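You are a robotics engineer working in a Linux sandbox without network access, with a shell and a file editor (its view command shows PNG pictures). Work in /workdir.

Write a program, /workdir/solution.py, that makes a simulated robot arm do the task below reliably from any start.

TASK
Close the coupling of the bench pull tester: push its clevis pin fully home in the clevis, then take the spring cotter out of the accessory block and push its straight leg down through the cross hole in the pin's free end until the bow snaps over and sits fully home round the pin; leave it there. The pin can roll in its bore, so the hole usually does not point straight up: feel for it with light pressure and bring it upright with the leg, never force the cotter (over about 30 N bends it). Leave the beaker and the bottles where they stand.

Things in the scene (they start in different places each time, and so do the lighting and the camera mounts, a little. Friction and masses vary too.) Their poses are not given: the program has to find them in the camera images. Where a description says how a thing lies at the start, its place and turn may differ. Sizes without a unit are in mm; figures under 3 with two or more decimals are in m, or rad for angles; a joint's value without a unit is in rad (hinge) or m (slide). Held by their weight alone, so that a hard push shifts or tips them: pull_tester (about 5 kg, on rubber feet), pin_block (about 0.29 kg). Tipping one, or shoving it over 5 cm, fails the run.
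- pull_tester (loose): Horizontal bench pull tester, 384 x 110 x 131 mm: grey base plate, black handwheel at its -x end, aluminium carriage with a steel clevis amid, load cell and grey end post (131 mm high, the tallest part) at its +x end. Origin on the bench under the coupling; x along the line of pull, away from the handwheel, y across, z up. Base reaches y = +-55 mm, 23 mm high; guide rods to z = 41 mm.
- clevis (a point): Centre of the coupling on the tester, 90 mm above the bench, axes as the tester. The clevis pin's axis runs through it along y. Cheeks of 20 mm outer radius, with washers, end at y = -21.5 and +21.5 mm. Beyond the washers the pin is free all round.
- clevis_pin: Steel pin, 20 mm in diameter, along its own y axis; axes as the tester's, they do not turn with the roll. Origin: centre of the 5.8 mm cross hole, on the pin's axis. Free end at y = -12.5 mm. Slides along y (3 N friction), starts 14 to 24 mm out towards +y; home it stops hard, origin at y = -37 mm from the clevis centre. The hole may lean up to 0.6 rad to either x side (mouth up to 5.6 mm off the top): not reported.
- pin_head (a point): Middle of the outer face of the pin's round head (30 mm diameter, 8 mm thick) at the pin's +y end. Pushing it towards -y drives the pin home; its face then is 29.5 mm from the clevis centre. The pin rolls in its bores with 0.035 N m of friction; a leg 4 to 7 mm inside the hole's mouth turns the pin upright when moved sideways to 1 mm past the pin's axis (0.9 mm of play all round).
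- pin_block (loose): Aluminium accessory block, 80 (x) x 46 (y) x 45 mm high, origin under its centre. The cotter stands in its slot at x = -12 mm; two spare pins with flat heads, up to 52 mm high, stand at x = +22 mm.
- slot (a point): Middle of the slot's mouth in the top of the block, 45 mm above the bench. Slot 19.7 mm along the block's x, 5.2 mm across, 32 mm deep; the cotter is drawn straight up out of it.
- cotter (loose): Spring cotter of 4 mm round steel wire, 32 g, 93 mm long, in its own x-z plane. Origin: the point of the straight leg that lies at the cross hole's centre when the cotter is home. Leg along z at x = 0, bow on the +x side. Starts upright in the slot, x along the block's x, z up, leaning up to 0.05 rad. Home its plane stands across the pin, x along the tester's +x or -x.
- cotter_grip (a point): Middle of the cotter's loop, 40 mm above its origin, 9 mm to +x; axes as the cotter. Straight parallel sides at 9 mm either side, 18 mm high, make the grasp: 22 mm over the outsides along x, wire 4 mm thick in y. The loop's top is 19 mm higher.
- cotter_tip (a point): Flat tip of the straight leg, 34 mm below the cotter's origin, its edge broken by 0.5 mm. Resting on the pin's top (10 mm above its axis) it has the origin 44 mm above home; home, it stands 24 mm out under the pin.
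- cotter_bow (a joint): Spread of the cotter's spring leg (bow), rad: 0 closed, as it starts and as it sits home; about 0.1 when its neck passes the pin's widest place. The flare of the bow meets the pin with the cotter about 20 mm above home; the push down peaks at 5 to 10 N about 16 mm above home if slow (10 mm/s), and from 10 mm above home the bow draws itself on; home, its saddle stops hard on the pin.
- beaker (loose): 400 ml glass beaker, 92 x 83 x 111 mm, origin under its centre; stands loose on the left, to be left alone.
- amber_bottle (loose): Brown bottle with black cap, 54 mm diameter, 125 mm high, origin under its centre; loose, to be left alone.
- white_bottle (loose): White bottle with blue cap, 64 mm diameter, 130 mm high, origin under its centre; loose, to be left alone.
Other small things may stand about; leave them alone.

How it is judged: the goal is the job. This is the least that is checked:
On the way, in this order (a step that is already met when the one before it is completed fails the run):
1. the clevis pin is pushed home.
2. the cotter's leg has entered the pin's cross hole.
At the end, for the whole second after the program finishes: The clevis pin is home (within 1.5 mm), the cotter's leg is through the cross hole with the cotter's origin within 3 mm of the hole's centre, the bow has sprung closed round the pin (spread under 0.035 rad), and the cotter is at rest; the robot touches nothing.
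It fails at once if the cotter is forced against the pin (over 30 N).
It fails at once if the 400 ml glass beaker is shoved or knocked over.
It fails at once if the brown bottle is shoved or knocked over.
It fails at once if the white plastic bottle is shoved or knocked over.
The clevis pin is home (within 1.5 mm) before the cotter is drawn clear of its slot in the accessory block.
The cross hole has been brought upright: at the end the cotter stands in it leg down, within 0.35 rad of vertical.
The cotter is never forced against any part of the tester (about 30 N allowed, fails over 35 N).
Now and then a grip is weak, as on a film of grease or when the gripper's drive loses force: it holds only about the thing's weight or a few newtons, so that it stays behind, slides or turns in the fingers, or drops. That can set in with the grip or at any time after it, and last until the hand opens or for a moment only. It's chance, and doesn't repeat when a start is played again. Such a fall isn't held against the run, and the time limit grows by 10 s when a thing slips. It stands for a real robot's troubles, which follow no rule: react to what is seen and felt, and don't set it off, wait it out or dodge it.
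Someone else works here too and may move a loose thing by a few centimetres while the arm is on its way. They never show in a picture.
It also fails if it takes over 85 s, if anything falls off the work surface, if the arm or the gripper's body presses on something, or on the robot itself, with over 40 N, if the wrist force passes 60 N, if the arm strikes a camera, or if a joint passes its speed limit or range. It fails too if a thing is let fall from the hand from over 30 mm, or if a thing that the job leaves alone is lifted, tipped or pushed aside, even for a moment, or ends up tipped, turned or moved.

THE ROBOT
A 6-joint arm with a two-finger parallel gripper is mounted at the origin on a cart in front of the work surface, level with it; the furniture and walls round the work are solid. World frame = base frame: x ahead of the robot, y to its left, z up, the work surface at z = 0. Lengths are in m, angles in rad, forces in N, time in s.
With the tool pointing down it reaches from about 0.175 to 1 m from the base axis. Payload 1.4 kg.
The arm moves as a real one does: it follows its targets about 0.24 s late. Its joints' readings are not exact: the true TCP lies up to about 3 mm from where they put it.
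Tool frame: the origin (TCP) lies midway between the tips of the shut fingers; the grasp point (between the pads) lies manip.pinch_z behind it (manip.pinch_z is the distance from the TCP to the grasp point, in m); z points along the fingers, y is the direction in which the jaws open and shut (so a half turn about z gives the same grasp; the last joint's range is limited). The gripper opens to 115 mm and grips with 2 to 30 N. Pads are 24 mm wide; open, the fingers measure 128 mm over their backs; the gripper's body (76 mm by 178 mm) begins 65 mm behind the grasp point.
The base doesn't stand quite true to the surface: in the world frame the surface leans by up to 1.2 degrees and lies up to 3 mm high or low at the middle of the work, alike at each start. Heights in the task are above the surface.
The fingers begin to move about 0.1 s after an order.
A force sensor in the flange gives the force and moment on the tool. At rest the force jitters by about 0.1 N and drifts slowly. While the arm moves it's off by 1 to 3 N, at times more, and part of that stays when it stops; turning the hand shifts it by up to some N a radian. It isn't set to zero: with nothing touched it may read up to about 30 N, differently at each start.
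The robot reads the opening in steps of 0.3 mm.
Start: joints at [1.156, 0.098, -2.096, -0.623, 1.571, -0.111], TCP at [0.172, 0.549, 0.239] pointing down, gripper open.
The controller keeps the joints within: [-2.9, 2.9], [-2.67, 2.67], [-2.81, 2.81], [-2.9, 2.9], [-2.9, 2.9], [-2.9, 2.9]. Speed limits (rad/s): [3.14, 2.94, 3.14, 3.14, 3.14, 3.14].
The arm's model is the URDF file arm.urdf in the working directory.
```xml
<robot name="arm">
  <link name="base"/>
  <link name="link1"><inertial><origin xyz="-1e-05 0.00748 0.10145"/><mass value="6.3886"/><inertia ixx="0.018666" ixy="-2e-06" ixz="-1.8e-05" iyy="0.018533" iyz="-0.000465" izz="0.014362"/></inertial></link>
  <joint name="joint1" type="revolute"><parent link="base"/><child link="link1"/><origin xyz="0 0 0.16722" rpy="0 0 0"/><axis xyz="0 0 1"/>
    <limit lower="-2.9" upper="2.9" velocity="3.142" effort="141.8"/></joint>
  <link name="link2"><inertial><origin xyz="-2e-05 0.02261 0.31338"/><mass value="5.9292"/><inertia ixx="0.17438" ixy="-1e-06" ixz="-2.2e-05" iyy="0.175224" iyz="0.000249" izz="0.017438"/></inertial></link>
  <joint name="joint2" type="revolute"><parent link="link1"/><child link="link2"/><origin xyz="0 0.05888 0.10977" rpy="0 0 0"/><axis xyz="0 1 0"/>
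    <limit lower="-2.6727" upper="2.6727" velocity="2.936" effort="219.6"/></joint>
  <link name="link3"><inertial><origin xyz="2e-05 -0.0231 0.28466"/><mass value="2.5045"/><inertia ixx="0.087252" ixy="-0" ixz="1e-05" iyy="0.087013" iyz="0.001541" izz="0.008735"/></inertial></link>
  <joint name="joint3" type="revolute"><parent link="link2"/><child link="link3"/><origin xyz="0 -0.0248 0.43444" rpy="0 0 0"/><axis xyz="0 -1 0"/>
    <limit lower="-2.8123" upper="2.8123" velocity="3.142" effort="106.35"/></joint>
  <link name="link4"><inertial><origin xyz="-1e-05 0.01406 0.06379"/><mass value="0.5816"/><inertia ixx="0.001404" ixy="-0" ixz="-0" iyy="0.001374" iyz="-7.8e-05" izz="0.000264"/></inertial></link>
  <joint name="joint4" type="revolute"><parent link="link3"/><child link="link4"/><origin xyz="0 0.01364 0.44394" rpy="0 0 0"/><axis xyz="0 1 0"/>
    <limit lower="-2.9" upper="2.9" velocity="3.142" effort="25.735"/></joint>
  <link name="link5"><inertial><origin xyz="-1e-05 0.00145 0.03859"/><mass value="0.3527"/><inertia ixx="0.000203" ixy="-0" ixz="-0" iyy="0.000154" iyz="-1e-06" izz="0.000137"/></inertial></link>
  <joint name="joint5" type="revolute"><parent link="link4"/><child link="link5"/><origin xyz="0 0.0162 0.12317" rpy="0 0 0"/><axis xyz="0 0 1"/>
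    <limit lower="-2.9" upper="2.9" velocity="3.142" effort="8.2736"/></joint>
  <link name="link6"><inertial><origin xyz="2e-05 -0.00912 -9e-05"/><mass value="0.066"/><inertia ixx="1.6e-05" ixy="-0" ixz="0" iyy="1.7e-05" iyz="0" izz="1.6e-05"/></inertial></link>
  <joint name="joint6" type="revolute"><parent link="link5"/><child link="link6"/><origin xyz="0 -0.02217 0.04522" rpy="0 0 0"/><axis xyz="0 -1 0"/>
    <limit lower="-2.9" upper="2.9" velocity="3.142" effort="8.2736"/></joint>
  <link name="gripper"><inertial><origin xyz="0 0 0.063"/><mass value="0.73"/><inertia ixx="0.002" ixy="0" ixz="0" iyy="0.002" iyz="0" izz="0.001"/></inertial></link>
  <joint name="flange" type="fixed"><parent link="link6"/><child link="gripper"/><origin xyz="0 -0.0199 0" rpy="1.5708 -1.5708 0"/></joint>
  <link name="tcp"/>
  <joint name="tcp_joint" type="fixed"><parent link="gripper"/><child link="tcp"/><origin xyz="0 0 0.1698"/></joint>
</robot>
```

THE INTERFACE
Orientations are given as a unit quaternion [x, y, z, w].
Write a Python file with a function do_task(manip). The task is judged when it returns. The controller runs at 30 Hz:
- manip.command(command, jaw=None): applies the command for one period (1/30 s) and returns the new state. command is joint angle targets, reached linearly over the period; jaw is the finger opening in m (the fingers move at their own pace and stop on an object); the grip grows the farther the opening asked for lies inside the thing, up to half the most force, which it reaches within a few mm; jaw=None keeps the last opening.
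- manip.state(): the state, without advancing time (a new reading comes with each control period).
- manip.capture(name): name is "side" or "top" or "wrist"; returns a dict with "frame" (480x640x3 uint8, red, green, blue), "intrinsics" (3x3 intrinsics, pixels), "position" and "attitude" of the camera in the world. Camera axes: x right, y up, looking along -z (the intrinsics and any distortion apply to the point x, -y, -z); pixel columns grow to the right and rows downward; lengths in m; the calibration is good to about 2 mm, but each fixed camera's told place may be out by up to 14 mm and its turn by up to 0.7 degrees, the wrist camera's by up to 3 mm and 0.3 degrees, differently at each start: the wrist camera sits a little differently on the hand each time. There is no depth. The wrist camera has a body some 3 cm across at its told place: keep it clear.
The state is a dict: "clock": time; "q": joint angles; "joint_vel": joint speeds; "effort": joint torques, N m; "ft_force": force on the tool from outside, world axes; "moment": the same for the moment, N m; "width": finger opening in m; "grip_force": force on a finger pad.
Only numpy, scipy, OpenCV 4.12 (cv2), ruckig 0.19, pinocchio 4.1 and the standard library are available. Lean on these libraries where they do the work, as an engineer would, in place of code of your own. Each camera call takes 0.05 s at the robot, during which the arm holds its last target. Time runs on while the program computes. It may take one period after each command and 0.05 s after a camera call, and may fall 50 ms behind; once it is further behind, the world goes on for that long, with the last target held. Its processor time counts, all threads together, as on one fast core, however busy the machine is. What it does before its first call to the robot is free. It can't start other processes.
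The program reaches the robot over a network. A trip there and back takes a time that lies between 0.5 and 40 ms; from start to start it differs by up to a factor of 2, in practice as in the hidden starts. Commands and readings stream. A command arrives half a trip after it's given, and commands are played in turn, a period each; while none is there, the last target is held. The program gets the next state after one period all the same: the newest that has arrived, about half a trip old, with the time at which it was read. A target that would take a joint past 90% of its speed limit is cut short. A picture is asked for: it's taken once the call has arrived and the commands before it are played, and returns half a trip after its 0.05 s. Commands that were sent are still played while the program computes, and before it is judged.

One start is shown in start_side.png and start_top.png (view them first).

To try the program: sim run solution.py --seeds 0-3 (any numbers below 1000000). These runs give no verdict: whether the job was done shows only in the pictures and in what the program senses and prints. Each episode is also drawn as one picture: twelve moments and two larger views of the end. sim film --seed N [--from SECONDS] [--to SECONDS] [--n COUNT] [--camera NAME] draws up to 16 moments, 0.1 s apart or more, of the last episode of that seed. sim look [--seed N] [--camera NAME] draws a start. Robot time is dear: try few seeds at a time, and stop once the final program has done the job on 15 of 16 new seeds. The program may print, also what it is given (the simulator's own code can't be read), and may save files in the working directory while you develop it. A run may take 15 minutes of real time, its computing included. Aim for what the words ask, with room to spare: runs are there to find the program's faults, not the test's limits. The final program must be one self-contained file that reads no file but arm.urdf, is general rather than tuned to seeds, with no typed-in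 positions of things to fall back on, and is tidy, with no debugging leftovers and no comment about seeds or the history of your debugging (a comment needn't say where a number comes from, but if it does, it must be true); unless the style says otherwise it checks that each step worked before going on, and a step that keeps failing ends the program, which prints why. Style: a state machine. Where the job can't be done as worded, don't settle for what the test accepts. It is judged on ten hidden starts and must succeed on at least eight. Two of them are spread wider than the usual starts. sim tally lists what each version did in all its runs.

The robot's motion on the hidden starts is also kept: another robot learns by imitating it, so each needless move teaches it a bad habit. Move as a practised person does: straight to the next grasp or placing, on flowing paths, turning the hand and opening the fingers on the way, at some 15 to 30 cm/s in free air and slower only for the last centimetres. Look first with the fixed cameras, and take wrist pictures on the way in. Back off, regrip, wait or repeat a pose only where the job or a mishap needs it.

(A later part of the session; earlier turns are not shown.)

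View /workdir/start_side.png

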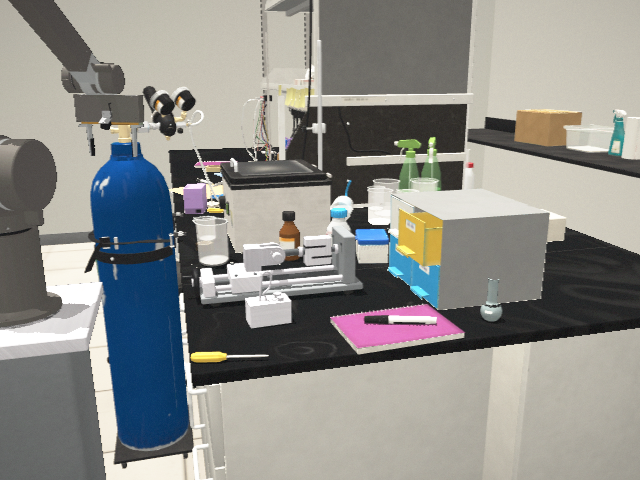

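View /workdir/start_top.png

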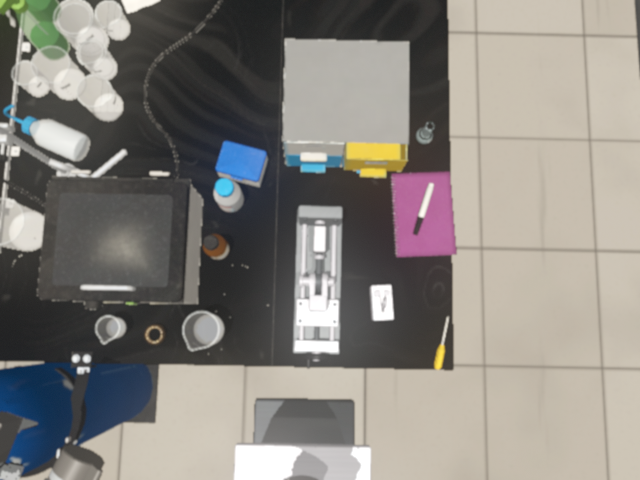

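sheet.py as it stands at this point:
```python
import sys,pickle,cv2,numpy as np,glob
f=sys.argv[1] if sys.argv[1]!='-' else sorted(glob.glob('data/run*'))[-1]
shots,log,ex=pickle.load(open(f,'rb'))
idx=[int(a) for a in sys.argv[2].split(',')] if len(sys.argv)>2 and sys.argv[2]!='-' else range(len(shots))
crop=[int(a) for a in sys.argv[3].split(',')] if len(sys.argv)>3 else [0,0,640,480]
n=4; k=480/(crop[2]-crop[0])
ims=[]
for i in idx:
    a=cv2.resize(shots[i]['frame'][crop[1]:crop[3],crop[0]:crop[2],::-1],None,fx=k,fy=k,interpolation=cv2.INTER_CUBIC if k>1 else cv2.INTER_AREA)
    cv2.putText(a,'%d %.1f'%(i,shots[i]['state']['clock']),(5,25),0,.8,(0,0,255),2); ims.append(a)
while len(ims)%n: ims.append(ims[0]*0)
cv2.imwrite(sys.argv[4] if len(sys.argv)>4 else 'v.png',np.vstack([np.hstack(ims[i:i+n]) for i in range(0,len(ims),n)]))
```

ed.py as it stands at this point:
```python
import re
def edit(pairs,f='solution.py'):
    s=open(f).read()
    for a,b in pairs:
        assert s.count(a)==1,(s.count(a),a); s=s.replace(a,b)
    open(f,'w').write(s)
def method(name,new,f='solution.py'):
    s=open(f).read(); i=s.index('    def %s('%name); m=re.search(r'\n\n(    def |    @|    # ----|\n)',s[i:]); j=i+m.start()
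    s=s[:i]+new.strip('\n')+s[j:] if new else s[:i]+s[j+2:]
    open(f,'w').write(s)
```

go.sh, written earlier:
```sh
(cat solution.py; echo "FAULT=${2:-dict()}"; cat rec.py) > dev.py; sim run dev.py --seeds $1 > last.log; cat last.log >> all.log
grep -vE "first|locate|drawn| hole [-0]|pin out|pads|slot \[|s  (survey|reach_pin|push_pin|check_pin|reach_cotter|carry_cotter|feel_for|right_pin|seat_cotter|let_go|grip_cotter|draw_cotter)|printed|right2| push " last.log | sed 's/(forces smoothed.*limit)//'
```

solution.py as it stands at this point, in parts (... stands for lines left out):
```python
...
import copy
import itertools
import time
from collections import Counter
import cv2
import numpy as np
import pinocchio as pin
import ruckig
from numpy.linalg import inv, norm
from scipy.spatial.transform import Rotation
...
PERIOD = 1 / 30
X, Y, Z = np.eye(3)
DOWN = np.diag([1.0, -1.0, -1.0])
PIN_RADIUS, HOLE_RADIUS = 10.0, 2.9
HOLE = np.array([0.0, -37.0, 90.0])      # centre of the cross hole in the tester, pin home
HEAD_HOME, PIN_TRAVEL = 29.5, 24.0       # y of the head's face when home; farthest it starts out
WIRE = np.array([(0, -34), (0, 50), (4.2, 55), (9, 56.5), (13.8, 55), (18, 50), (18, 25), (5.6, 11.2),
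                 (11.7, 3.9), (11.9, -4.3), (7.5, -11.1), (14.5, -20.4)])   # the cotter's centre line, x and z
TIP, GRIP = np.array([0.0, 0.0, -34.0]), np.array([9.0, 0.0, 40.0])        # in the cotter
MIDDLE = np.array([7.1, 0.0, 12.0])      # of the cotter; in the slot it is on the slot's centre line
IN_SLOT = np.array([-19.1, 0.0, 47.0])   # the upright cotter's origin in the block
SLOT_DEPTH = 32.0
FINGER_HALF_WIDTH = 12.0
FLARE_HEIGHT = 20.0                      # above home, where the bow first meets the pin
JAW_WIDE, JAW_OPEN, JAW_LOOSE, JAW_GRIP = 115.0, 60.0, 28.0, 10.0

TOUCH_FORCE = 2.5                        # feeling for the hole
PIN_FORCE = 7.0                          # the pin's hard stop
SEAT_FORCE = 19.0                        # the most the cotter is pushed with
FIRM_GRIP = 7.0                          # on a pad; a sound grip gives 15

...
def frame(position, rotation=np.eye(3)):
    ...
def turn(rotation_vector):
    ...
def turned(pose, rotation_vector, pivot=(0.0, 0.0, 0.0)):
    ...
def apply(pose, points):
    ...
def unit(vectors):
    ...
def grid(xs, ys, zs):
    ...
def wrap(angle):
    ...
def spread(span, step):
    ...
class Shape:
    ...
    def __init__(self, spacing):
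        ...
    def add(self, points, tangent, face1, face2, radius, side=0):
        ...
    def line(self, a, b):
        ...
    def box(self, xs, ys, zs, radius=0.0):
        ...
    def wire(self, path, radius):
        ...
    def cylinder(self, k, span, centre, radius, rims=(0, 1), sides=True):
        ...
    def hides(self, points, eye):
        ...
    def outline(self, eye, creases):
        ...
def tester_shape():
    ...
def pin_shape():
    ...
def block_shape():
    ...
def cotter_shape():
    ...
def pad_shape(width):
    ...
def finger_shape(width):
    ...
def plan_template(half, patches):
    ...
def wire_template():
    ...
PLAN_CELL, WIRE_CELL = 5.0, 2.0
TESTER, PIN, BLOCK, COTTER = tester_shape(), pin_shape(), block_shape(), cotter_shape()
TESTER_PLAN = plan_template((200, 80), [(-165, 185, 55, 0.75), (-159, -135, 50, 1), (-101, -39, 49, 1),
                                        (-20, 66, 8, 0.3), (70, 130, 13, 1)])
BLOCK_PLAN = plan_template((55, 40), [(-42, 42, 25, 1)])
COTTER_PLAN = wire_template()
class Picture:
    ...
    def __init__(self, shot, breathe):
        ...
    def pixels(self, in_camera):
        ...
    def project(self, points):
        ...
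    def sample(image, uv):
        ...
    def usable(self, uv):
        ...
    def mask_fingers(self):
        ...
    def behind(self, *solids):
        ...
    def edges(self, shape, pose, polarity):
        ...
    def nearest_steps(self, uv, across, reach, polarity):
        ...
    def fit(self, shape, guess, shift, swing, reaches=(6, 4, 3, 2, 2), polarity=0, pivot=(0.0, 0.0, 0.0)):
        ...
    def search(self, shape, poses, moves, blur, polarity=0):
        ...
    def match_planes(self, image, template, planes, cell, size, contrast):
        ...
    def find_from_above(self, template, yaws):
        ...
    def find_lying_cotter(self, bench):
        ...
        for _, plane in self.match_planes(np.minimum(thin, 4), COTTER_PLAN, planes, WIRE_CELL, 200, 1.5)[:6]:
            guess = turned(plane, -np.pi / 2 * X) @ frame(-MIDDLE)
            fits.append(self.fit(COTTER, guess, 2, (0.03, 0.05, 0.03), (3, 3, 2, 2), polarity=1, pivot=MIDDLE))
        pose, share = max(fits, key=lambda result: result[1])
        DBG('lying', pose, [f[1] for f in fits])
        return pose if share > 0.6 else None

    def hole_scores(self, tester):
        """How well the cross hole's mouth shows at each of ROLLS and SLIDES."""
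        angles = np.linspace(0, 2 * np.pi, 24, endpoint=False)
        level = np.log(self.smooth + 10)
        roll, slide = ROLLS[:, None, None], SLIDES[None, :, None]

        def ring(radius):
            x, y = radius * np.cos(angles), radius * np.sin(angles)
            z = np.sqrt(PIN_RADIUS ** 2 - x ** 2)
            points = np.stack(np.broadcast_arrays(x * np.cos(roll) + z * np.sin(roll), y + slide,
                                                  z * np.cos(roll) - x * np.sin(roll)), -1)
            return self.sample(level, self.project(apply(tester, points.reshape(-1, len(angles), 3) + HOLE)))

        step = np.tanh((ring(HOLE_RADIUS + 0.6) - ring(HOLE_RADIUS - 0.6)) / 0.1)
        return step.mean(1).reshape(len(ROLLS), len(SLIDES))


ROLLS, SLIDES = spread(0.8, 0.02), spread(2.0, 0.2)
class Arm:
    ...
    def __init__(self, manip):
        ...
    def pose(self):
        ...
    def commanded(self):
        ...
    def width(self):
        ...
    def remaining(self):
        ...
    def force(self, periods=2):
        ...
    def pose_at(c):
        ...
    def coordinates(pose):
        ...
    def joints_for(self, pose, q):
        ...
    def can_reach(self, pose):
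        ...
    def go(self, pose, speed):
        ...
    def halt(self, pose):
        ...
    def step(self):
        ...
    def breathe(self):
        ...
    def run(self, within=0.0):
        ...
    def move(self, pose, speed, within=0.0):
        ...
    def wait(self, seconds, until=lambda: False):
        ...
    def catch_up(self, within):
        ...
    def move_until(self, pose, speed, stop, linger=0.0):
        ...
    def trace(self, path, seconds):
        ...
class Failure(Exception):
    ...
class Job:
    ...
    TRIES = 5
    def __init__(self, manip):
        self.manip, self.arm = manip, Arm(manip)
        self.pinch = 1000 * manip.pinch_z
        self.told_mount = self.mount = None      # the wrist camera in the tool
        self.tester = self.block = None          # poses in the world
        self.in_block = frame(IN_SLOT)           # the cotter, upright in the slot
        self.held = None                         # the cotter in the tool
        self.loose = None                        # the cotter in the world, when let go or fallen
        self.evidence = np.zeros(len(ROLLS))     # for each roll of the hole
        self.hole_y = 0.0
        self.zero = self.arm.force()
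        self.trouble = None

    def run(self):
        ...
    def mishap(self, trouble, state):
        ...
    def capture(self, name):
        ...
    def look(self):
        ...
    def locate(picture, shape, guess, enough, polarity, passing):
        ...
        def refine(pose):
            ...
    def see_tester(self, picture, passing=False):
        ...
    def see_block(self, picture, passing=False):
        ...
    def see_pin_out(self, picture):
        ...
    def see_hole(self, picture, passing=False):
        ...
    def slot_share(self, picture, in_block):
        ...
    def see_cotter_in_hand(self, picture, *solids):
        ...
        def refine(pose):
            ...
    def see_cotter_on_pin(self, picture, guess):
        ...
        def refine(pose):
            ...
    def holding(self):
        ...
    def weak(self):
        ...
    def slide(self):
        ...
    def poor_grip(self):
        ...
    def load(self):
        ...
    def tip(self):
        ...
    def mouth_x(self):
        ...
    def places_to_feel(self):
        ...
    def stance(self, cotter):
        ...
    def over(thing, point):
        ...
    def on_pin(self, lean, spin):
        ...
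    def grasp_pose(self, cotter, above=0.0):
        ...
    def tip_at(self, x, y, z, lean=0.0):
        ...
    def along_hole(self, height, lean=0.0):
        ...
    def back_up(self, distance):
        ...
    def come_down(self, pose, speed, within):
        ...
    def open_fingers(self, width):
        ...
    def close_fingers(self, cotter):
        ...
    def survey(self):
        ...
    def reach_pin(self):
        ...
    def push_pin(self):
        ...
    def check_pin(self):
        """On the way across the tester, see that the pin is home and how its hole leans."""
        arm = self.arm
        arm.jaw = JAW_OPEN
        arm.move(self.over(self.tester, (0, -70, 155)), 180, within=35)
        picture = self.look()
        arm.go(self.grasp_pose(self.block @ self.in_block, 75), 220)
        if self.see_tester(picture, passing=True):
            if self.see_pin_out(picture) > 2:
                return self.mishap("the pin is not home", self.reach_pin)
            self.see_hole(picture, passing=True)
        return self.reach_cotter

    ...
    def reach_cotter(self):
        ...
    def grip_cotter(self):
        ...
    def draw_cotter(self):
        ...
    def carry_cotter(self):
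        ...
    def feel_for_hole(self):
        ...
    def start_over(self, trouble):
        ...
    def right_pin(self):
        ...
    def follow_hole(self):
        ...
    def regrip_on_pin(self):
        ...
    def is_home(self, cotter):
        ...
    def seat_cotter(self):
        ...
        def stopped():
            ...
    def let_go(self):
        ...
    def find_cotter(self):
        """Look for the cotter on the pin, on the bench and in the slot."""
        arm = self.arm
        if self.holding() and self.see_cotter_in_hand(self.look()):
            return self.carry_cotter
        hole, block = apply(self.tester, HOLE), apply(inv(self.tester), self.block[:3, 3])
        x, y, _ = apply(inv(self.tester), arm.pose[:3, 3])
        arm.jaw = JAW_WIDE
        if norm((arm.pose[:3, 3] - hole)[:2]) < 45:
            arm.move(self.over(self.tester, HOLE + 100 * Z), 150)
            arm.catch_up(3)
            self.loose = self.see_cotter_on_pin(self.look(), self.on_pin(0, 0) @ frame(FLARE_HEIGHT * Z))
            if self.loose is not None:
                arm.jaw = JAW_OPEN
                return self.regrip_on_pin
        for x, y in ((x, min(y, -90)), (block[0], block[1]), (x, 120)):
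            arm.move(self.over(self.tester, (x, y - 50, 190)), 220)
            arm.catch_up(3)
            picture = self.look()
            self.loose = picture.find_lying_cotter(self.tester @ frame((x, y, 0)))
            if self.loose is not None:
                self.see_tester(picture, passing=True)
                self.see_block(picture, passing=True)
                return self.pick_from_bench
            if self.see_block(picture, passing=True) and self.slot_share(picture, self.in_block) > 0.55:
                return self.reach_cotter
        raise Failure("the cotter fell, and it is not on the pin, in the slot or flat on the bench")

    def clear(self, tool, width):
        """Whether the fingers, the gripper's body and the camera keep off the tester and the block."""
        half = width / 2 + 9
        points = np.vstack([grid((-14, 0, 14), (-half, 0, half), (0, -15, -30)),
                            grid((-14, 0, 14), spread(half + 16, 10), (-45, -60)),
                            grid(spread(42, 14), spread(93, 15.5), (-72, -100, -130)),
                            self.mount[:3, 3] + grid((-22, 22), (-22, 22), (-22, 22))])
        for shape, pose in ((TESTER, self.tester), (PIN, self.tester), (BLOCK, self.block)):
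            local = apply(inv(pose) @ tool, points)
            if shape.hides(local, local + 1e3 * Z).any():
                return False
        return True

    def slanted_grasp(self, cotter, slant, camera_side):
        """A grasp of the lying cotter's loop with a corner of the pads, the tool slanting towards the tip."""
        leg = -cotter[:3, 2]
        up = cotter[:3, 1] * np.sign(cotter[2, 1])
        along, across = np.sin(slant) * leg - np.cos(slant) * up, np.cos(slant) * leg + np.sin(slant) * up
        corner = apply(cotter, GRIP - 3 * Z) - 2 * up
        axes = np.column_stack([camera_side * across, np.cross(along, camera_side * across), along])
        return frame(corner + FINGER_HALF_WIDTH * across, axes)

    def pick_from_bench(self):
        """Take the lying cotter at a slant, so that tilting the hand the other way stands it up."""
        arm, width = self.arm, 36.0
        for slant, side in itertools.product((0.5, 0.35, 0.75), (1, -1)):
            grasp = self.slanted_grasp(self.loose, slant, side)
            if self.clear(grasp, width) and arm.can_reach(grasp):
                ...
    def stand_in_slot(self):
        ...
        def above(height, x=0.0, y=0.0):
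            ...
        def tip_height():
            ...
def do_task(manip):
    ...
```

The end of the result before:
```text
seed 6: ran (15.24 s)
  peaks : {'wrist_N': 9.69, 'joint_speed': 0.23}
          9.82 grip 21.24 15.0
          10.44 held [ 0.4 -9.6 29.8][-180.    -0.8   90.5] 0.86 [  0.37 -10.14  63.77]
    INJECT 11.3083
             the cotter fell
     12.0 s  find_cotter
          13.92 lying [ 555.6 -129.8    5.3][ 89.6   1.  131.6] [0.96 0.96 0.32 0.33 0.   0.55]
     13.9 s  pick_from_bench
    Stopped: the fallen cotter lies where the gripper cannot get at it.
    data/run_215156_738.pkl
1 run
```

```bash
cd /workdir; python sheet.py - 8 0,0,640,480; python -c "
import cv2,pickle,glob
s=pickle.load(open(sorted(glob.glob('data/run*'))[-1],'rb'))[0]
cv2.imwrite('v.png',cv2.resize(s[-1]['frame'][...,::-1],None,fx=1.5,fy=1.5))"; grep locate last.log
```

View /workdir/v.png

```text
          2.93 locate [576.8  19.1   2.8][-0.3 -1.  -4. ] 0.85
          3.45 locate [576.9  19.4   2.9][-0.2 -1.  -4. ] 0.85
          6.63 locate [577.1  19.3   2.7][-0.3 -1.1 -4. ] 0.72
          8.04 locate [ 409.2 -254.2    3.3][ 0.1 -1.4 -8.7] 0.94
          8.56 locate [ 409.  -255.     3.3][-0.4 -1.1 -9.8] 0.94
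          13.92 locate [576.7  20.7  -0.4][ 1.5 -0.2 -3.9] 0.73
          13.92 locate [ 407.7 -253.3    3. ][ -0.4  -1.1 -10. ] 0.98
```

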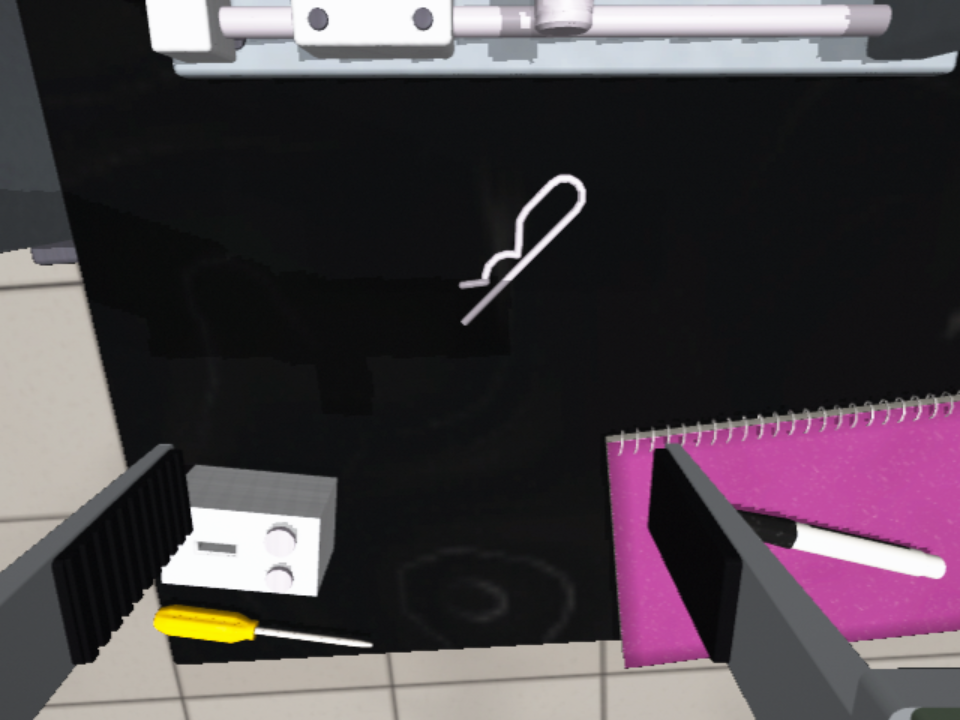

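```bash
cd /workdir; python - <<'E'
from ed import *
edit([("""                self.see_tester(picture, passing=True)
                self.see_block(picture, passing=True)
                return self.pick_from_bench
""","""                self.see_block(picture, passing=True)
                return self.plan_pick(picture)
"""),
("corner + FINGER_HALF_WIDTH * across","corner + np.sign(slant) * FINGER_HALF_WIDTH * across"),
("    def clear(self, tool, width):","    def clear(self, tool):"),("half = width / 2 + 9","half = JAW_BENCH / 2 + 9"),
("JAW_WIDE, JAW_OPEN, JAW_LOOSE, JAW_GRIP = 115.0, 60.0,","JAW_WIDE, JAW_OPEN, JAW_BENCH, JAW_LOOSE, JAW_GRIP = 115.0, 60.0, 36.0,"),
("    def hole_scores(self, tester):",'''    def bare_bench(self, cotter, beside):
        """Whether a cotter could lie there with room for the fingers, the bench being as dark as beside it."""
        ground = cv2.morphologyEx(self.smooth, cv2.MORPH_OPEN, np.ones((15, 15), np.uint8))
        patch = grid(GRIP[0] + spread(30, 6), 0, np.arange(-42, 68, 6))
        there, here = (self.project(apply(pose, patch)) for pose in (cotter, beside))
        limit = np.median(self.sample(ground, here[None])) + 25
        return self.usable(there).all() and self.sample(ground, there[None]).max() < limit

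    def hole_scores(self, tester):'''),
("        self.evidence = np.zeros","        self.pick = self.lay = None              # how to take a fallen cotter; where to lay it first\n        self.evidence = np.zeros"),
])
method('pick_from_bench','''
    def plan_pick(self, picture):
        """Choose the grasp of the lying cotter; with no room to slant towards its tip, a better place for it."""
        def feasible(cotter, way):
            grasp = self.slanted_grasp(cotter, *way)
            return self.clear(grasp) and self.arm.can_reach(grasp)

        standing = list(itertools.product((0.5, 0.4, 0.7), (1, -1)))
        for way in standing:
            if feasible(self.loose, way):
                self.pick, self.lay = way, None
                return self.pick_from_bench
        middle = apply(self.loose, MIDDLE)
        ways = [way for way in itertools.product((0.0, -0.4, -0.8), (1, -1)) if feasible(self.loose, way)]
        outward = self.tester[:3, 1] * np.sign(apply(inv(self.tester), middle)[1])
        for angle, shift in itertools.product(sorted(spread(np.pi, np.pi / 4), key=abs), (0, 30, 60, 90)):
            rotation = turn(angle * self.tester[:3, 2])
            place = frame(middle + shift * outward - rotation @ middle, rotation) @ self.loose
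            if ways and self.clear(self.slanted_grasp(place, *standing[0]), 12) and picture.bare_bench(place, self.loose):
                for way in ways:
                    if feasible(place, way):
                        self.pick, self.lay = way, place
                        return self.pick_from_bench
        raise Failure("the fallen cotter lies where the gripper cannot get at it")

    def touch_bench(self, pose):
        """Lower the tool from above to about a pose in which it touches the bench."""
        arm = self.arm
        arm.move(frame(7 * Z) @ pose, 120)
        arm.catch_up(3)
        self.zero = arm.force(3)
        arm.move_until(frame(-7 * Z) @ pose, 10, lambda: self.load()[2] > TOUCH_FORCE, linger=0.3)
        DBG('bench', arm.pose[:3, 3] - pose[:3, 3], self.load())
        arm.halt(arm.pose)

    def pick_from_bench(self):
        """Take the lying cotter by its loop."""
        arm, grasp = self.arm, self.slanted_grasp(self.loose, *self.pick)
        arm.jaw = JAW_BENCH
        arm.move(frame(150 * Z) @ grasp, 200, within=10)
        arm.move(frame(30 * Z) @ grasp, 150)
        arm.catch_up(2)
        seen, share = self.look().behind().fit(COTTER, self.loose, (3, 1.5, 3), (0.02, 0.05, 0.02),
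                                               (10, 7, 4, 3, 2), polarity=1, pivot=MIDDLE)
        DBG('close', inv(self.loose) @ seen, share)
        cotter = seen if share > 0.5 else self.loose
        grasp = self.slanted_grasp(cotter, *self.pick)
        self.touch_bench(grasp)
        self.close_fingers(arm.pose @ inv(grasp) @ cotter)
        arm.move(frame(150 * Z) @ grasp, 150, within=20)
        if not self.holding():
            return self.mishap("the fingers did not lift the cotter", self.find_cotter)
        return self.stand_in_slot if self.lay is None else self.lay_down

    def lay_down(self):
        """Lay the cotter where there is room to take it at a slant."""
        arm, place = self.arm, self.lay @ inv(self.held)
        arm.move(frame(150 * Z) @ place, 200, within=10)
        self.touch_bench(place)
        self.open_fingers(JAW_BENCH)
        arm.move(frame(150 * Z) @ place, 200, within=30)
        return self.find_cotter
''')
edit([("    def clear(self, tool):","    def clear(self, tool, spare=0.0):"),
("""            local = apply(inv(pose) @ tool, points)
""","""            local = apply(inv(pose) @ tool, points)
            local[:, 1] -= np.clip(local[:, 1], -spare, spare)
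"""),
("""        x, y, _ = apply(inv(self.tester), arm.pose[:3, 3])
        arm.jaw = JAW_WIDE
        if norm((arm.pose[:3, 3] - hole)[:2]) < 45:""","""        x, y, _ = apply(inv(self.tester), arm.pose[:3, 3])
        arm.jaw = JAW_WIDE
        if norm((arm.pose[:3, 3] - hole)[:2]) < 45:"""),])
E
sh go.sh 6 "dict(drop=('carry_cotter',0.7,0.45,0.026))"
```

```text
seed 6: ran (73.21 s)
  peaks : {'wrist_N': 17.69, 'joint_speed': 0.44}
          9.79 grip 21.24 15.0
          10.41 held [ 0.4 -9.6 29.7][180.   -0.8  90.5] 0.87 [  0.4  -10.11  63.69]
    INJECT 11.3083
             the cotter fell
     12.0 s  find_cotter
          13.82 lying [ 567.2 -116.9    5.4][ 89.8   0.9 136. ] [0.96 0.97 0.32 0.33 0.56 0.57]
     13.8 s  pick_from_bench
          18.43 close [1.6 0.  0.3][-0.4  0.1  0.3] 0.9
          20.23 bench [ 0.16 -0.01 -1.47] [-0.69 -0.26  3.02]
          20.57 grip 20.09 15.04
     21.6 s  lay_down
          25.10 bench [ 0.19 -0.07 -1.11] [-0.53  0.87  3.51]
     26.2 s  find_cotter
          30.07 lying [ 561.7 -207.6    6.3][ 90.2   1.1 134.8] [0.97 0.98 0.36 0.97 0.33 0.56]
     30.1 s  pick_from_bench
          34.33 close [0.8 0.5 1.6][ 0.8 -0.  -0.1] 0.94
          36.16 bench [ 0.15 -0.11 -1.45] [-1.85  1.3   5.48]
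          36.33 grip 33.58 4.87
             the fingers did not lift the cotter
     37.4 s  find_cotter
          41.31 lying [ 564.1 -210.4    6.3][ 90.    1.1 133.6] [0.98 0.98 0.98 0.35 0.32 0.56]
     41.3 s  pick_from_bench
          45.78 close [0.9 0.3 1.5][ 0.7  0.  -0. ] 0.93
          47.62 bench [ 0.16 -0.11 -1.42] [-2.13  1.69  5.78]
          47.78 grip 33.58 4.48
             the fingers did not lift the cotter
     48.9 s  find_cotter
          52.83 lying [ 565.9 -213.1    6.3][ 89.9   1.1 132.4] [0.98 0.98 0.33 0.97 0.31 0.56]
     52.8 s  pick_from_bench
          57.32 close [1.  0.4 1.5][ 0.7  0.  -0.1] 0.93
          59.15 bench [ 0.15 -0.11 -1.45] [-2.16  1.35  5.36]
          59.32 grip 33.58 4.58
             the fingers did not lift the cotter
     60.4 s  find_cotter
          64.37 lying [ 568.  -215.9    6.6][ 90.1   1.1 131.6] [0.98 0.98 0.33 0.28 0.55 0.55]
     64.4 s  pick_from_bench
          68.82 close [1.  0.2 1.5][ 0.8  0.  -0. ] 0.93
          70.65 bench [ 0.16 -0.12 -1.41] [-2.47  1.23  6.23]
          70.82 grip 33.58 4.59
             the fingers did not lift the cotter
    Stopped: find_cotter keeps failing: the fingers did not lift the cotter.
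    data/run_215285_738.pkl
1 run
```

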